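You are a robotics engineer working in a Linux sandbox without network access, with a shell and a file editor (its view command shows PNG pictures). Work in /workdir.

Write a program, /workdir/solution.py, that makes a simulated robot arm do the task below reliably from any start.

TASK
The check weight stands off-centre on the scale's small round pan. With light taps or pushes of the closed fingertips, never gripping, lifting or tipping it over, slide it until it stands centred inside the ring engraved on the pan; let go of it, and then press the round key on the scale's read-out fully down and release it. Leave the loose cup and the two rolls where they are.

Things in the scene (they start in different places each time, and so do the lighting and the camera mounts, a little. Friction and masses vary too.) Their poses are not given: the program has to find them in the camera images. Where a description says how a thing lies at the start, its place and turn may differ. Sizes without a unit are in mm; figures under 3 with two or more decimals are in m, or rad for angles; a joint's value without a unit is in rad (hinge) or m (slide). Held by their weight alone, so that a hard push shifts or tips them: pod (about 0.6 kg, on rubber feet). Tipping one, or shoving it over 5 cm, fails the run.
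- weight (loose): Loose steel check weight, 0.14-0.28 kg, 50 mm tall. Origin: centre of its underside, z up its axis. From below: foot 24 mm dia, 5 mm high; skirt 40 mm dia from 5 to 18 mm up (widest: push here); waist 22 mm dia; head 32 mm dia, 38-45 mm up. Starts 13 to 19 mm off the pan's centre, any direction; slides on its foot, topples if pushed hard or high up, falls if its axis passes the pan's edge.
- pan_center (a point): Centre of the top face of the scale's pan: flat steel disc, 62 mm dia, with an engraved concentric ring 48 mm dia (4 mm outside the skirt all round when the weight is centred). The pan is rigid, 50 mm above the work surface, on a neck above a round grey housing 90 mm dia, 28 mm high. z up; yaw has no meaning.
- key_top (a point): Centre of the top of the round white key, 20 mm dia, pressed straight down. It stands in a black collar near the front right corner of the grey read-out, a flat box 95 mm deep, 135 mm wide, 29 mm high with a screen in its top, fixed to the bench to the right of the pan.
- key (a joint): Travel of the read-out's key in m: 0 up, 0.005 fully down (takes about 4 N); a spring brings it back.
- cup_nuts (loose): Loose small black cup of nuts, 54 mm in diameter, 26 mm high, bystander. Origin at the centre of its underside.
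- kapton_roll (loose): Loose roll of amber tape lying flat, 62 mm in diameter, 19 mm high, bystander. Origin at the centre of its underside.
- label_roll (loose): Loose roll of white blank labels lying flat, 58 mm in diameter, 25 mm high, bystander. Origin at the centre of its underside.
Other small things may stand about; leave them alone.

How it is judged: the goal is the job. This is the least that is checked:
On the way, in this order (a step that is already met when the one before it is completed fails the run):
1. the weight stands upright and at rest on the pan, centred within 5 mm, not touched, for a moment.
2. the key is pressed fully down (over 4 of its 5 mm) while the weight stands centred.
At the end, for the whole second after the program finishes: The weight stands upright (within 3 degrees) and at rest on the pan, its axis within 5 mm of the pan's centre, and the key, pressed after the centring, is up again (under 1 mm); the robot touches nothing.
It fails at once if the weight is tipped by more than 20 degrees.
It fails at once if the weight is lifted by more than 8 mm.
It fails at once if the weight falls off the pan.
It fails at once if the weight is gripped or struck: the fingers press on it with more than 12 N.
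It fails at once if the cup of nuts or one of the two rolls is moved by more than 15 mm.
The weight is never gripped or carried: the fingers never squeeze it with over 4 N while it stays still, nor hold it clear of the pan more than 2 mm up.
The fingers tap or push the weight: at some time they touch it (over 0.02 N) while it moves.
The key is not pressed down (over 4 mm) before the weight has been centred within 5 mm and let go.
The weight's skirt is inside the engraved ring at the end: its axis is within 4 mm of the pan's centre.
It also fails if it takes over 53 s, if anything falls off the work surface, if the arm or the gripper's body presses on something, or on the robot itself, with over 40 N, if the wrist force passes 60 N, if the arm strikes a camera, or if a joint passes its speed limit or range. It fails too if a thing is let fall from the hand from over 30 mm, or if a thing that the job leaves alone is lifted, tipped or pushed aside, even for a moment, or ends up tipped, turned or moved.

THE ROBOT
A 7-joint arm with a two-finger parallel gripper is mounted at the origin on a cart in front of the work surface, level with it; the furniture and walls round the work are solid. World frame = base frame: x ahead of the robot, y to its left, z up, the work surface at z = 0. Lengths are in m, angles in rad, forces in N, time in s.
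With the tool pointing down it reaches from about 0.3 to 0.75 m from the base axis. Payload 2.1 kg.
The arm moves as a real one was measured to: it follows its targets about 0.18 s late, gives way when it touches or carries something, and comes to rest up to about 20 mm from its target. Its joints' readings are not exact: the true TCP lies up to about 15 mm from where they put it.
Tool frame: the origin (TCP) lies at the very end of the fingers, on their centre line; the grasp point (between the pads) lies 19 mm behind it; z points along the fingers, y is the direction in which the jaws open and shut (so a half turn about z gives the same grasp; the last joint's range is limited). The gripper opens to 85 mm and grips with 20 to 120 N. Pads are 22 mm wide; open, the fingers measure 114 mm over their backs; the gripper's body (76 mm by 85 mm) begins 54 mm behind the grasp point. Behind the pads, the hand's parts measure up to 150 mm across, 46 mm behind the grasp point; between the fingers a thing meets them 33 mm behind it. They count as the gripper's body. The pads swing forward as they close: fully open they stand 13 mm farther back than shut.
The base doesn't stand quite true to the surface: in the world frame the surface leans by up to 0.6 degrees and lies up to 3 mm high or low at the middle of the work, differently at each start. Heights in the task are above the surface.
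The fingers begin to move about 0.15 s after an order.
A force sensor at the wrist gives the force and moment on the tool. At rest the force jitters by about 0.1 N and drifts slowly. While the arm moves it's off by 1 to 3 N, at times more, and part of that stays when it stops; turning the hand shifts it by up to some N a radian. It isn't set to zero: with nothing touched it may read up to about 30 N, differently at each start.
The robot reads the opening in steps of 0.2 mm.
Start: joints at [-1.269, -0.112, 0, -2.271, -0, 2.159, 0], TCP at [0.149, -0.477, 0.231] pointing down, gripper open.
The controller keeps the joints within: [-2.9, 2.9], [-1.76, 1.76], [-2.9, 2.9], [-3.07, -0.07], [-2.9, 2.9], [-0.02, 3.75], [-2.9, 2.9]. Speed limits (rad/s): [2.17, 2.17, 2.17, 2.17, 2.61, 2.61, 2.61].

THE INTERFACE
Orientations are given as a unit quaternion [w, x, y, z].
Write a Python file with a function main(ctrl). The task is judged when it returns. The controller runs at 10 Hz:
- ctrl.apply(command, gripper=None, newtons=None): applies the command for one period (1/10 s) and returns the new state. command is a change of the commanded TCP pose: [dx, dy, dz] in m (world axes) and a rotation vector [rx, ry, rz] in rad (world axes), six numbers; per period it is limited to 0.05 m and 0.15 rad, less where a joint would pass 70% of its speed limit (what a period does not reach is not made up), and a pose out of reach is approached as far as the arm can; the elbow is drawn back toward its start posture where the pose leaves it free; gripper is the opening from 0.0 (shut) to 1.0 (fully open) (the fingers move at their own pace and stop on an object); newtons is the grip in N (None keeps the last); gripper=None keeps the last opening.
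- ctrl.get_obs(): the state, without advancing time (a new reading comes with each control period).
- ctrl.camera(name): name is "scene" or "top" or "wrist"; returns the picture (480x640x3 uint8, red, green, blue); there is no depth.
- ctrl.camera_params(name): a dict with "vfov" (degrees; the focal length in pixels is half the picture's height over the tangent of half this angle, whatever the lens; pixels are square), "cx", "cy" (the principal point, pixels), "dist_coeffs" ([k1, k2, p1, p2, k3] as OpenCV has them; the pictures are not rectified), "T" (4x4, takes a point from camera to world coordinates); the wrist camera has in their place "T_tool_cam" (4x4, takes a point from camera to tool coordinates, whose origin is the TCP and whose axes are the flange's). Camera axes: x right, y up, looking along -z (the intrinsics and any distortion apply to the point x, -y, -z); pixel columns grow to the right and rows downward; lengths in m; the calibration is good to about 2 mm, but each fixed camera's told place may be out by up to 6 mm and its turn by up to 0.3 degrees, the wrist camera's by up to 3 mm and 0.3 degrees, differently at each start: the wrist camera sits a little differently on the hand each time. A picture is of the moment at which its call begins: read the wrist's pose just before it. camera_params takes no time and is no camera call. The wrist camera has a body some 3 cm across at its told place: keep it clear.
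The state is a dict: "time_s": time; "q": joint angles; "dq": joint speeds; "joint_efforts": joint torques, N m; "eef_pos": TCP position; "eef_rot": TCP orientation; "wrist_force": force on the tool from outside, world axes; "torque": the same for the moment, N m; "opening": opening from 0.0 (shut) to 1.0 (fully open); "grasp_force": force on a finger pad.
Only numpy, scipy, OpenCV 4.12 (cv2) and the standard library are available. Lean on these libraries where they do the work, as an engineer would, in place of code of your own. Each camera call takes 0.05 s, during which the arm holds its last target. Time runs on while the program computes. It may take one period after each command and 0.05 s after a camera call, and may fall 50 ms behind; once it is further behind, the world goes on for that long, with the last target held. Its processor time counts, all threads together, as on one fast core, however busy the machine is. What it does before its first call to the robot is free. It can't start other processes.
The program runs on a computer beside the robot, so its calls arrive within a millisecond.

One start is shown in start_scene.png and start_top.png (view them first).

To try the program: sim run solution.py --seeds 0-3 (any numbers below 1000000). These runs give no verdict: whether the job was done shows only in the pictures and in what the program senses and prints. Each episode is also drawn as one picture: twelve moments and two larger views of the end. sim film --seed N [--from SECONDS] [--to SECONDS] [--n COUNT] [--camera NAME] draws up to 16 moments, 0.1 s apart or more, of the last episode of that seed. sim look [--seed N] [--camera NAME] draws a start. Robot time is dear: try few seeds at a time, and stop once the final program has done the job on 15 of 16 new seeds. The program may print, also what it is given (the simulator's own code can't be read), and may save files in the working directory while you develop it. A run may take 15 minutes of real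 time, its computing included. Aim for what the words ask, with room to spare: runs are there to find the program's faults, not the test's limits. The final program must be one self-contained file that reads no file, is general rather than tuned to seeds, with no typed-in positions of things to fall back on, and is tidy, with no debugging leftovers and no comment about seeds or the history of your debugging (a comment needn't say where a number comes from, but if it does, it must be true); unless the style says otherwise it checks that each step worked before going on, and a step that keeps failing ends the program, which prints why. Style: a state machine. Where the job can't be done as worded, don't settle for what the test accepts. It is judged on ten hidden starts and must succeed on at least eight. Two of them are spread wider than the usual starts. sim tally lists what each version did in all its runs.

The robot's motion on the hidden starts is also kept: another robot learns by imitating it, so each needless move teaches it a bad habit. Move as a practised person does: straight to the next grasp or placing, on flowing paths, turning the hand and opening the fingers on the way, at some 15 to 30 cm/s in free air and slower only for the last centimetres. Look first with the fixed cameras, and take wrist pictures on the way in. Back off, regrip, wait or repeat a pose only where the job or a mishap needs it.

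View /workdir/start_scene.png

View /workdir/start_top.png

```bash
cd /workdir; ls -la; sim --help; sim run --help; sim look --help; sim film --help; nproc; python3 -c "import cv2,scipy;print(cv2.__version__,scipy.__version__)"
```

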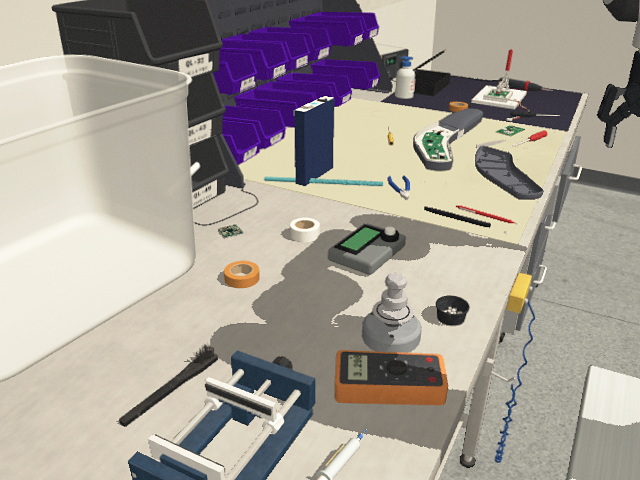

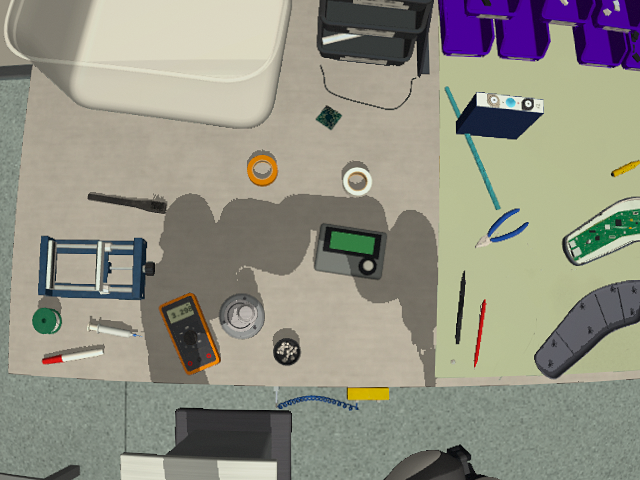

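```text
total 904
drwxr-xr-x  3 agent agent   4096 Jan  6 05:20 .
drwxr-xr-x 23 root  root    4096 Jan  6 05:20 ..
drwxr-xr-x  2 agent agent   4096 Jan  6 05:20 pics
-rw-r--r--  1 agent agent 490340 Jan  1  1970 start_scene.png
-rw-r--r--  1 agent agent 418843 Jan  1  1970 start_top.png
usage: sim [-h] {run,look,film,tally} ...

positional arguments:
  {run,look,film,tally}

options:
  -h, --help            show this help message and exit
usage: sim run [-h] [--seeds SEEDS] [--film] program

positional arguments:
  program

options:
  -h, --help     show this help message and exit
  --seeds SEEDS
  --film
usage: sim look [-h] [--seed SEED] [--camera CAMERA]

options:
  -h, --help       show this help message and exit
  --seed SEED
  --camera CAMERA
usage: sim film [-h] [--seed SEED] [--from START] [--to STOP] [--n N]
                [--camera CAMERA]

options:
  -h, --help       show this help message and exit
  --seed SEED
  --from START
  --to STOP
  --n N
  --camera CAMERA
4
4.12.0 1.16.1
```

```bash
cd /workdir; mkdir -p d; cat > probe.py <<'E'
import numpy as np, cv2, pickle, time
def main(ctrl):
    o=ctrl.get_obs(); print(o)
    D={'o':o}
    for n in ('scene','top','wrist'):
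        D[n]=ctrl.camera(n); D[n+'_p']=ctrl.camera_params(n); print(n,D[n+'_p'])
    pickle.dump(D,open('d/s%d.pk'%(time.time()*1000),'wb'))
E
sim run probe.py --seeds 0; ls d pics; for s in 1 2 3; do sim look --seed $s --camera top; done; sim look --seed 0 --camera wrist
```

```text
seed 0: ran (1.45 s)
  peaks (forces smoothed over 0.04 s; joint_speed as a share of its limit): {'wrist_N': 0.14, 'joint_speed': 0.0}
  printed:
    {'time_s': 0.0, 'q': array([-1.26901507e+00, -1.11891291e-01,  2.89467326e-05, -2.27378315e+00,
           -1.76466147e-07,  2.15916704e+00,  2.84471645e-05]), 'dq': array([-0.00085494, -0.00030133, -0.0006276 , -0.00055554,  0.00033587,
            0.00116608,  0.00066931]), 'joint_efforts': array([-5.97230741e-02, -2.63845810e+01, -1.50833658e-01,  2.27853517e+01,
            5.75897687e-01,  2.55540371e+00, -2.35772530e-02]), 'eef_pos': array([ 0.14825482, -0.47621393,  0.23010721]), 'eef_rot': array([-0.00080622,  0.80536309, -0.59278026, -0.00109826]), 'wrist_force': array([  4.02506484,   7.71690459, -12.9245855 ]), 'torque': array([ 0.24621203, -0.01102695,  0.0670742 ]), 'grasp_force': 0.0, 'opening': 0.9988992974238876}
    scene {'vfov': 43.70371130724987, 'cx': 323.9229793007021, 'cy': 242.71479907634688, 'dist_coeffs': array([-0.10472019,  0.        ,  0.        ,  0.        ,  0.        ]), 'T': array([[-0.91760003,  0.18307703, -0.35283564,  0.21711181],
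           [-0.39681293, -0.47423251,  0.78590268,  0.57934981],
           [-0.0234454 ,  0.86115407,  0.5078031 ,  0.57564558],
           [ 0.        ,  0.        ,  0.        ,  1.        ]])}
    top {'vfov': 38.14772743475771, 'cx': 311.0749748823196, 'cy': 231.23317888703124, 'dist_coeffs': array([-0.27933592,  0.        ,  0.        ,  0.        ,  0.        ]), 'T': array([[ 0.00262174,  0.98832059, -0.15236643,  0.40830395],
           [-0.99999076,  0.00207205, -0.00376633, -0.19278543],
           [-0.00340663,  0.1523749 ,  0.9883169 ,  1.3637808 ],
           [ 0.        ,  0.        ,  0.        ,  1.        ]])}
    wrist {'vfov': 66.83142729636322, 'cx': 320.57192916282753, 'cy': 234.90791543111712, 'dist_coeffs': array([-0.06545182,  0.        ,  0.        ,  0.        ,  0.        ]), 'T_tool_cam': array([[ 2.63472041e-04, -9.46944379e-01, -3.21397376e-01,
            -8.31375370e-02],
           [-9.99999779e-01, -4.45432326e-04,  4.92622734e-04,
             2.13094100e-03],
           [-6.09647110e-04,  3.21397176e-01, -9.46944288e-01,
            -1.42689509e-01],
           [ 0.00000000e+00,  0.00000000e+00,  0.00000000e+00,
             1.00000000e+00]])}
1 run
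d:
s1799212895546.pk

pics:
picture: /workdir/pics/look_1.png
picture: /workdir/pics/look_2.png
picture: /workdir/pics/look_3.png
picture: /workdir/pics/look_4.png
```

View /workdir/pics/look_1.png

View /workdir/pics/look_2.png

View /workdir/pics/look_3.png

View /workdir/pics/look_4.png

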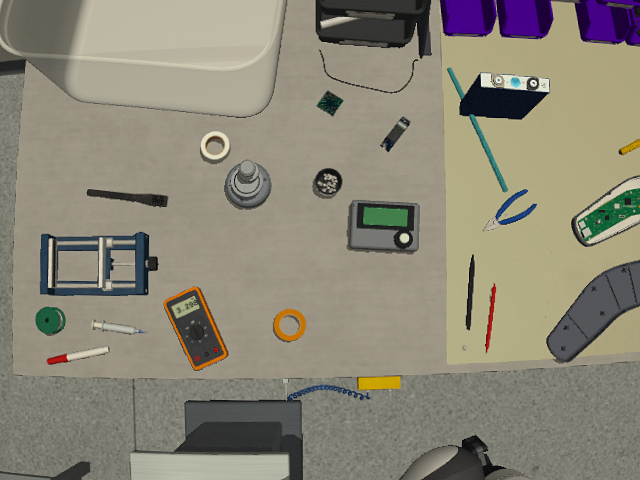

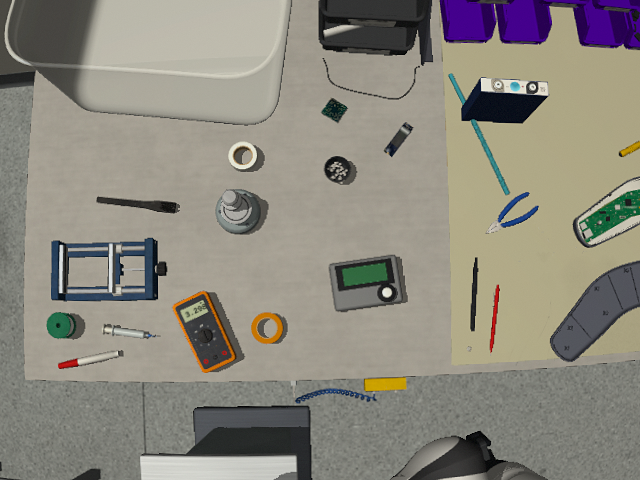

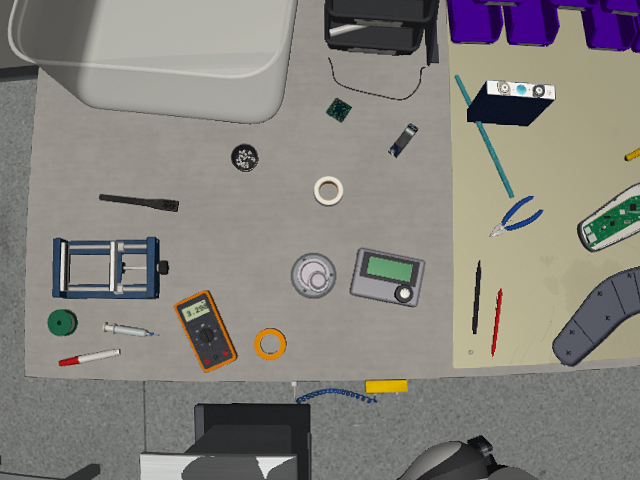

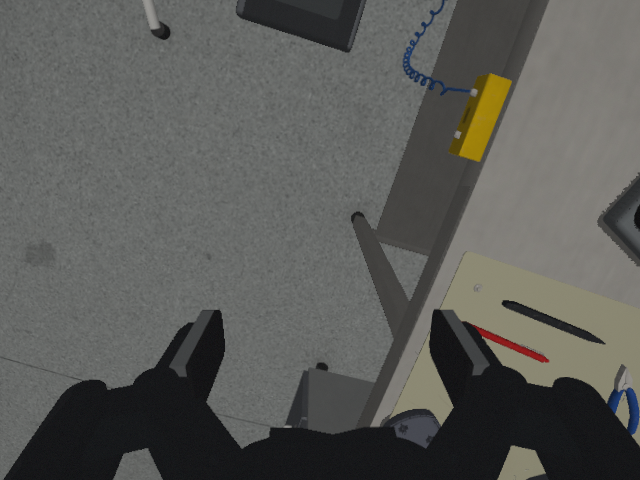

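```bash
cd /workdir; rm d/*; cat > probe.py <<'E'
import numpy as np, pickle
def main(ctrl):
    o=ctrl.get_obs()
    D={'o':o}
    for n in ('scene','top'):
        D[n]=ctrl.camera(n); D[n+'_p']=ctrl.camera_params(n)
    tag='%08d'%int(D['top_p']['cx']*1e5)
    print('TAG',tag)
    pickle.dump(D,open('d/t%s.pk'%tag,'wb'))
E
sim run probe.py --seeds 0-11 > log.txt; cat > ren.py <<'E'
import re,os,sys
s=None
for l in open('log.txt'):
    m=re.match(r'seed (\d+)',l)
    if m: s=int(m[1])
    m=re.search(r'TAG (\d+)',l)
    if m and os.path.exists('d/t%s.pk'%m[1]): os.rename('d/t%s.pk'%m[1],'d/%s%d.pk'%(sys.argv[1],s))
E
python3 ren.py f; ls d; python3 - <<'E'
import pickle,cv2,numpy as np
for c in ('top','scene'):
    ims=[pickle.load(open('d/f%d.pk'%i,'rb'))[c][:,:,::-1] for i in range(12)]
    ims=[i[80:400,120:520] if c=='top' else i[130:450,160:560] for i in ims]
    cv2.imwrite(c+'.png',np.vstack([np.hstack(ims[i:i+4]) for i in (0,4,8)]))
for i in range(12):
    D=pickle.load(open('d/f%d.pk'%i,'rb'));print(D['top_p']['T'][:3,3],D['top_p']['vfov'],D['scene_p']['T'][:3,3],D['o']['eef_pos'])
E
```

View /workdir/top.png

View /workdir/scene.png

```text
f0.pk
Traceback (most recent call last):
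  File "<stdin>", line 3, in <module>
FileNotFoundError: [Errno 2] No such file or directory: 'd/f1.pk'
```

```text
The path /workdir/top.png does not exist. Please provide a valid path.
```

```text
The path /workdir/scene.png does not exist. Please provide a valid path.
```

```bash
cd /workdir; cat log.txt | head -40; ls d
```

```text
seed 0: ran (1.4 s)
  peaks (forces smoothed over 0.04 s; joint_speed as a share of its limit): {'wrist_N': 0.14, 'joint_speed': 0.0}
  printed:
    TAG 31107497
seed 1: ran (1.4 s)
  peaks (forces smoothed over 0.04 s; joint_speed as a share of its limit): {'wrist_N': 0.08, 'joint_speed': 0.0}
  printed:
    TAG 31107497
seed 2: ran (1.4 s)
  peaks (forces smoothed over 0.04 s; joint_speed as a share of its limit): {'wrist_N': 0.06, 'joint_speed': 0.0}
  printed:
    TAG 31107497
seed 3: ran (1.4 s)
  peaks (forces smoothed over 0.04 s; joint_speed as a share of its limit): {'wrist_N': 0.08, 'joint_speed': 0.0}
  printed:
    TAG 31107497
seed 4: ran (1.4 s)
  peaks (forces smoothed over 0.04 s; joint_speed as a share of its limit): {'wrist_N': 0.04, 'joint_speed': 0.0}
  printed:
    TAG 31107497
seed 5: ran (1.4 s)
  peaks (forces smoothed over 0.04 s; joint_speed as a share of its limit): {'wrist_N': 0.05, 'joint_speed': 0.0}
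  printed:
    TAG 31107497
seed 6: ran (1.4 s)
  peaks (forces smoothed over 0.04 s; joint_speed as a share of its limit): {'wrist_N': 0.09, 'joint_speed': 0.0}
  printed:
    TAG 31107497
seed 7: ran (1.4 s)
  peaks (forces smoothed over 0.04 s; joint_speed as a share of its limit): {'wrist_N': 0.05, 'joint_speed': 0.0}
  printed:
    TAG 31107497
seed 8: ran (1.4 s)
  peaks (forces smoothed over 0.04 s; joint_speed as a share of its limit): {'wrist_N': 0.08, 'joint_speed': 0.0}
  printed:
    TAG 31107497
seed 9: ran (1.4 s)
  peaks (forces smoothed over 0.04 s; joint_speed as a share of its limit): {'wrist_N': 0.07, 'joint_speed': 0.0}
  printed:
    TAG 31107497
f0.pk
```

```bash
cd /workdir; rm d/*; sed -i "s/D\['top_p'\]\['cx'\]\*1e5/D['top_p']['T'][0,3]*1e8/" probe.py
sim run probe.py --seeds 0-11 > log.txt; python3 ren.py f; ls d; python3 - <<'E'
import pickle,cv2,numpy as np
for c in ('top','scene'):
    ims=[pickle.load(open('d/f%d.pk'%i,'rb'))[c][:,:,::-1] for i in range(12)]
    ims=[i[80:400,120:520] if c=='top' else i[130:450,160:560] for i in ims]
    cv2.imwrite(c+'.png',np.vstack([np.hstack(ims[i:i+4]) for i in (0,4,8)]))
for i in range(12):
    D=pickle.load(open('d/f%d.pk'%i,'rb'));print(D['top_p']['T'][:3,3],D['top_p']['vfov'],D['scene_p']['T'][:3,3],D['o']['eef_pos'])
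E
```

View /workdir/top.png

View /workdir/scene.png

```text
f0.pk
f1.pk
f10.pk
f11.pk
f2.pk
f3.pk
f4.pk
f5.pk
f6.pk
f7.pk
f8.pk
f9.pk
[ 0.40830395 -0.19278543  1.3637808 ] 38.14772743475771 [0.21711181 0.57934981 0.57564558] [ 0.14825482 -0.47621393  0.23010721]
[ 0.4190818  -0.19514231  1.35790481] 38.14772743475771 [0.23792319 0.60123973 0.57363657] [ 0.14825387 -0.47621853  0.23009423]
[ 0.39167933 -0.21301873  1.38438761] 38.14772743475771 [0.21132814 0.57822399 0.58129108] [ 0.14827076 -0.47622469  0.23010323]
[ 0.3956855  -0.20780392  1.37598582] 38.14772743475771 [0.2161549  0.59225124 0.57756311] [ 0.14825942 -0.47621975  0.23010173]
[ 0.41799246 -0.19528864  1.35716283] 38.14772743475771 [0.2318915  0.60577843 0.59658222] [ 0.14826236 -0.47622539  0.23010607]
[ 0.38471136 -0.20937557  1.38228725] 38.14772743475771 [0.22402038 0.60528056 0.57597313] [ 0.14825595 -0.47620401  0.23009517]
[ 0.40211317 -0.21862854  1.38783285] 38.14772743475771 [0.23900303 0.60937484 0.60027861] [ 0.14824288 -0.47623083  0.23010928]
[ 0.40282106 -0.19795165  1.35382103] 38.14772743475771 [0.20041626 0.58459019 0.57145561] [ 0.14824202 -0.47620438  0.23008255]
[ 0.38811092 -0.18989695  1.37545848] 38.14772743475771 [0.20419215 0.60249312 0.58915374] [ 0.14824797 -0.47623832  0.23011356]
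[ 0.39133719 -0.19735329  1.38102547] 38.14772743475771 [0.21736827 0.61674679 0.56800852] [ 0.14828158 -0.47623503  0.23012944]
[ 0.40650386 -0.20648285  1.38974135] 38.14772743475771 [0.20773097 0.60152862 0.57467266] [ 0.14825705 -0.47622071  0.23009536]
[ 0.38010835 -0.19453666  1.35088895] 38.14772743475771 [0.20204231 0.60819938 0.58256512] [ 0.14825198 -0.47620884  0.23008409]
```

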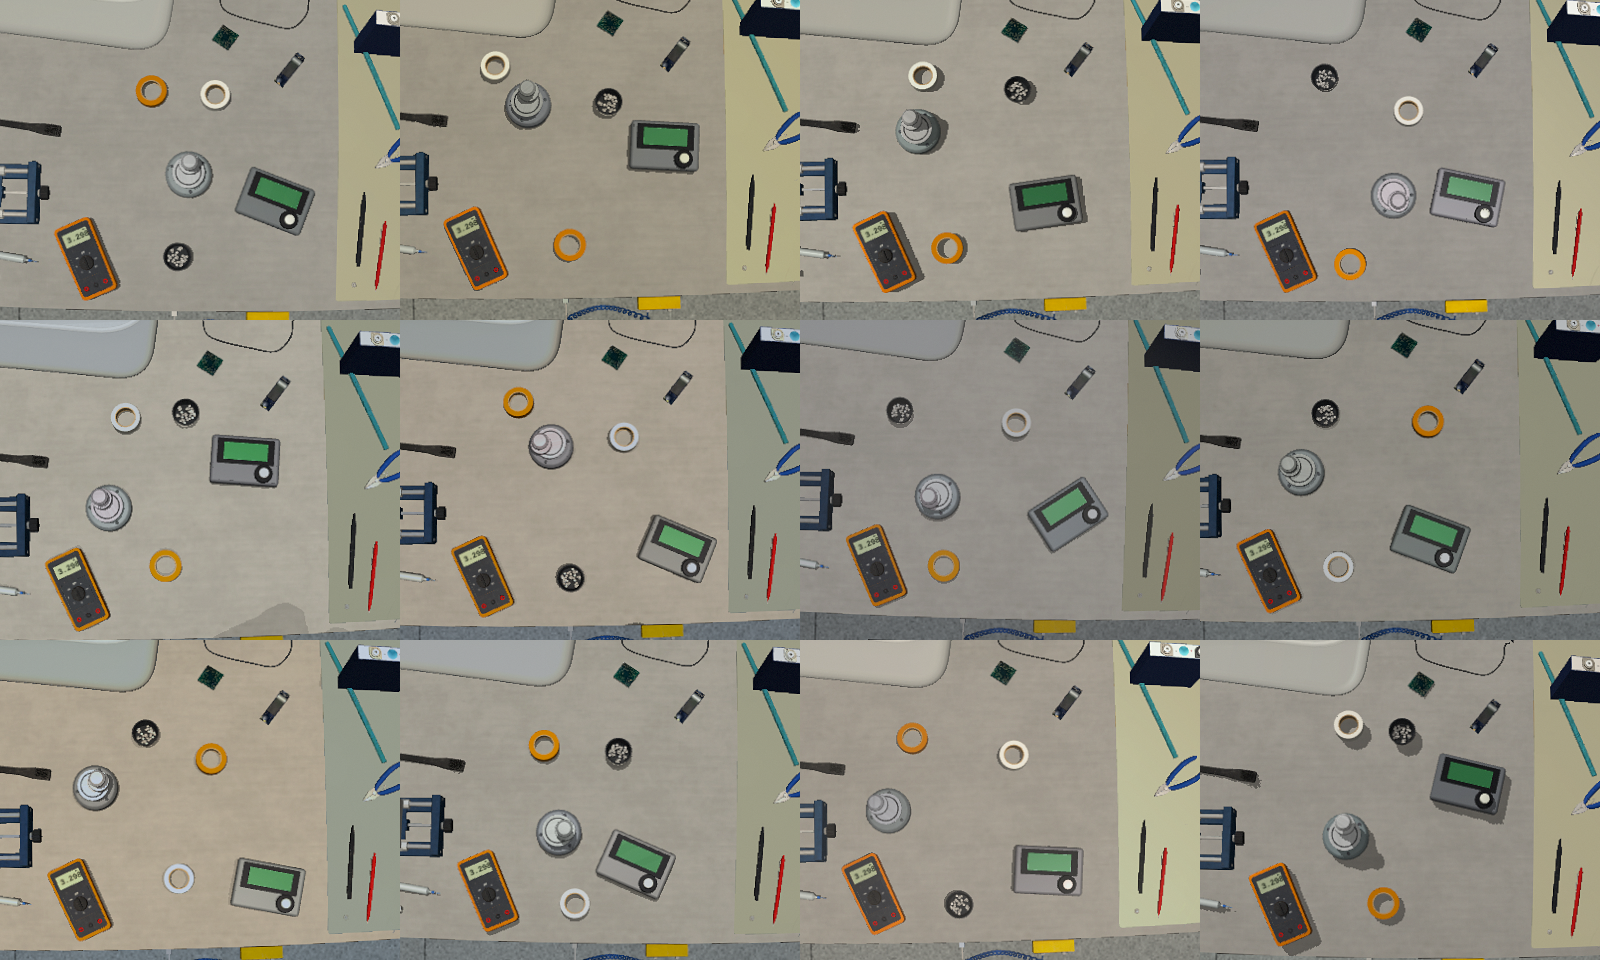

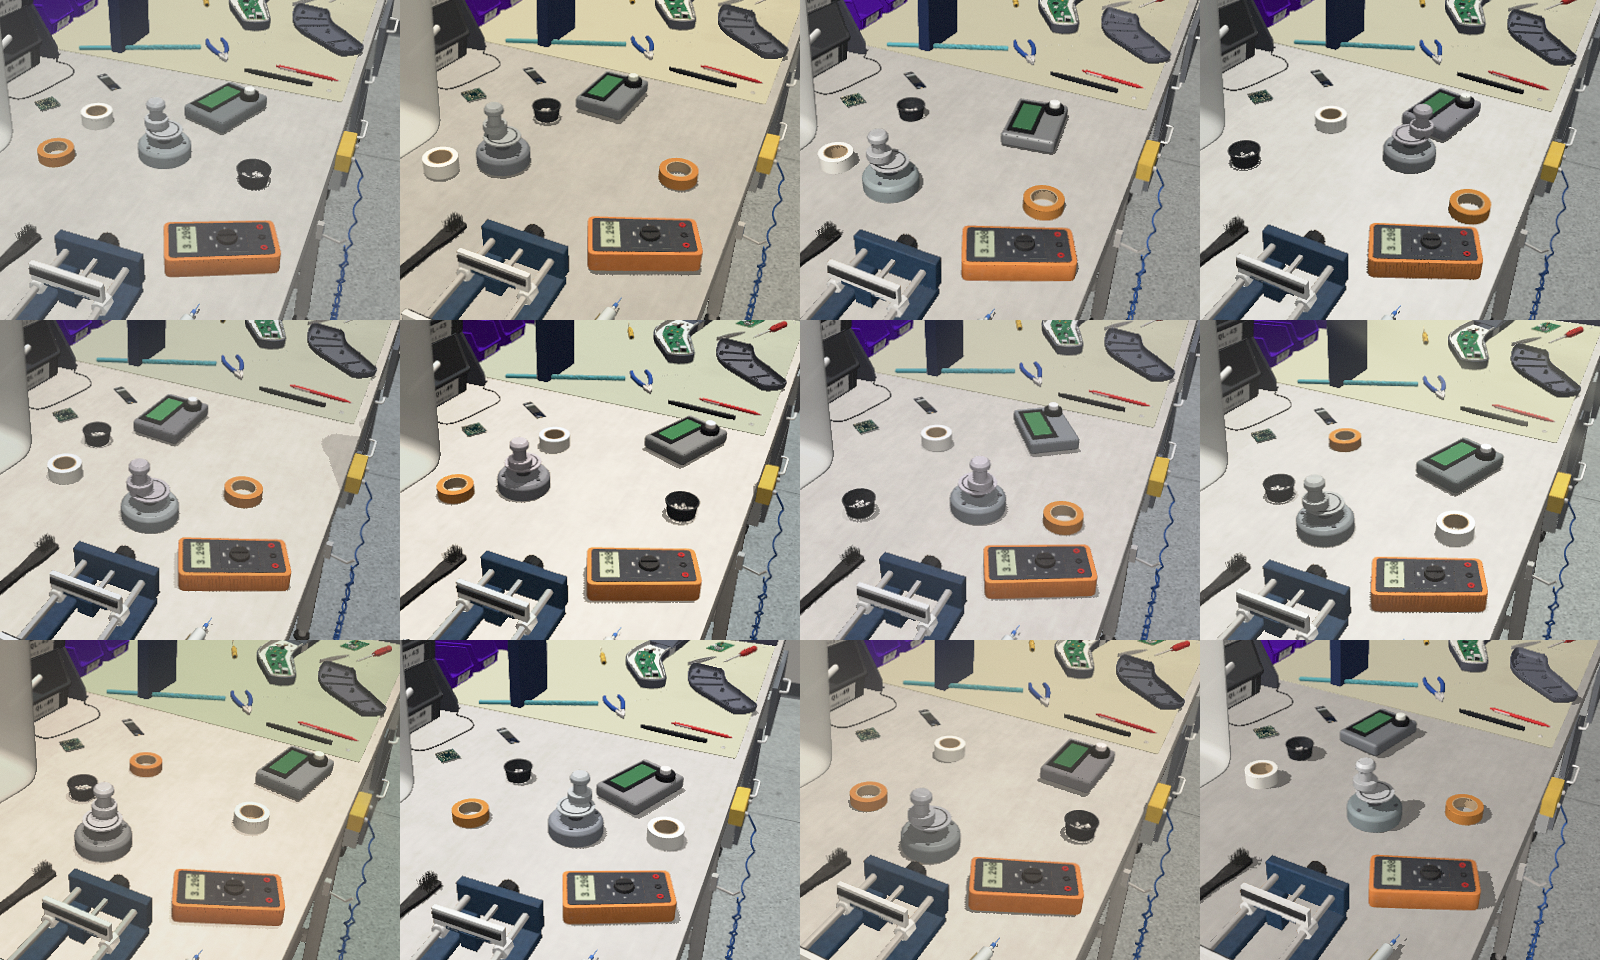

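```bash
cd /workdir; cat > vis.py <<'E'
import numpy as np, cv2
from scipy.spatial.transform import Rotation as Rot
class View:
    def __init__(s,img,p,T):
        s.img=img; s.T=T; s.f=240/np.tan(np.radians(p['vfov'])/2); s.c=np.array([p['cx'],p['cy']]); s.k=p['dist_coeffs']
        s.K=np.array([[s.f,0,s.c[0]],[0,s.f,s.c[1]],[0,0,1]])
        s.R=T[:3,:3]*[1,-1,-1]; s.o=T[:3,3]
    def project(s,P):
        q=(P-s.o)@s.R; u=q[...,:2]/q[...,2:]
        r2=(u*u).sum(-1,keepdims=True)
        return s.c+s.f*u*(1+s.k[0]*r2)
    def onplane(s,uv,z):
        u=cv2.undistortPoints(np.array(uv,float).reshape(-1,1,2),s.K,s.k).reshape(-1,2)
        d=np.c_[u,np.ones(len(u))]@s.R.T
        return s.o+d*((z-s.o[2])/d[:,2:])
    def plan(s,x0,x1,y0,y1,z,step):
        X,Y=np.meshgrid(np.arange(x0,x1,step),np.arange(y0,y1,step),indexing='ij')
        uv=s.project(np.dstack([X,Y,X*0+z])).astype(np.float32)
        return cv2.remap(s.img,uv,None,cv2.INTER_LINEAR)
def coarse(top):
    st=.002;x0,y0=.25,-.55
    im=top.plan(x0,.85,y0,.35,.022,st).astype(np.float32)
    g=cv2.GaussianBlur(np.log(im.mean(2)+10),(0,0),.8)
    gx=cv2.Sobel(g,cv2.CV_32F,1,0)/8; gy=cv2.Sobel(g,cv2.CV_32F,0,1)/8
    m=np.hypot(gx,gy); w=1/(m*m+.02**2)
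    a=(gx*gx-gy*gy)*w; b=2*gx*gy*w
    Y,X=np.mgrid[-27:28,-27:28]; r=np.hypot(X,Y); t=np.arctan2(Y,X)
    k=np.exp(-.5*((r-22.3)/.9)**2); k/=k.sum()
    S=cv2.filter2D(a,-1,k*np.cos(2*t))+cv2.filter2D(b,-1,k*np.sin(2*t))
    i,j=np.unravel_index(S.argmax(),S.shape); s1=S[i,j]; S2=S.copy(); cv2.circle(S2,(int(j),int(i)),15,0,-1)
    pan=np.array([x0+i*st,y0+j*st])
    im=top.plan(x0,.85,y0,.35,.04,st).astype(np.float32); g=im.min(2)
    Y,X=np.mgrid[-9:10,-9:10]; r=np.hypot(X,Y)
    inner=cv2.erode(g,(r<3.2).astype(np.uint8)); outer=cv2.dilate(g,(abs(r-7.2)<.55).astype(np.uint8))
    K=(inner-outer)/(inner+outer+20)
    i,j=np.unravel_index(K.argmax(),K.shape); k1=K[i,j];K2=K.copy(); cv2.circle(K2,(int(j),int(i)),15,0,-1)
    return pan,np.array([x0+i*st,y0+j*st]),(s1,S2.max(),k1,K2.max())
E
python3 - <<'E'
import pickle,cv2,numpy as np
from vis import *
rows=[]
for i in range(12):
    D=pickle.load(open('d/f%d.pk'%i,'rb'));v=View(D['top'],D['top_p'],D['top_p']['T']);s=View(D['scene'],D['scene_p'],D['scene_p']['T'])
    p,k,q=coarse(v);print(i,p,k,np.round(q,2))
    r=[]
    for c in (v,s):
      for P in (np.r_[p,.045],np.r_[k,.035]):
        u=c.project(P); h=64 if c is v else 110
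        r.append(cv2.resize(cv2.getRectSubPix(c.img,(h,h),tuple(u)),(384,384),interpolation=cv2.INTER_CUBIC))
    rows.append(np.hstack(r))
cv2.imwrite('a.png',np.vstack(rows[:4])[:,:,::-1])
E
```

View /workdir/a.png

```text
0 [ 0.572 -0.18 ] [ 0.48  -0.376] [0.8  0.52 0.58 0.06]
1 [ 0.68  -0.082] [ 0.562 -0.382] [0.78 0.55 0.61 0.04]
2 [ 0.648 -0.054] [ 0.472 -0.342] [0.7  0.53 0.64 0.03]
3 [ 0.508 -0.204] [ 0.468 -0.378] [0.87 0.53 0.43 0.14]
4 [ 0.556 -0.046] [ 0.608 -0.348] [0.82 0.56 0.56 0.09]
5 [ 0.654 -0.124] [ 0.41  -0.394] [0.86 0.54 0.4  0.12]
6 [ 0.536 -0.104] [ 0.51  -0.408] [0.84 0.53 0.43 0.07]
7 [ 0.596 -0.046] [ 0.422 -0.322] [0.84 0.52 0.52 0.13]
8 [ 0.622 -0.018] [ 0.382 -0.386] [0.84 0.52 0.51 0.06]
9 [ 0.52 -0.12] [ 0.426 -0.296] [0.83 0.55 0.56 0.12]
10 [ 0.568 -0.012] [ 0.41  -0.364] [0.82 0.52 0.46 0.04]
11 [ 0.524 -0.11 ] [ 0.598 -0.378] [0.72 0.54 0.59 0.01]
```

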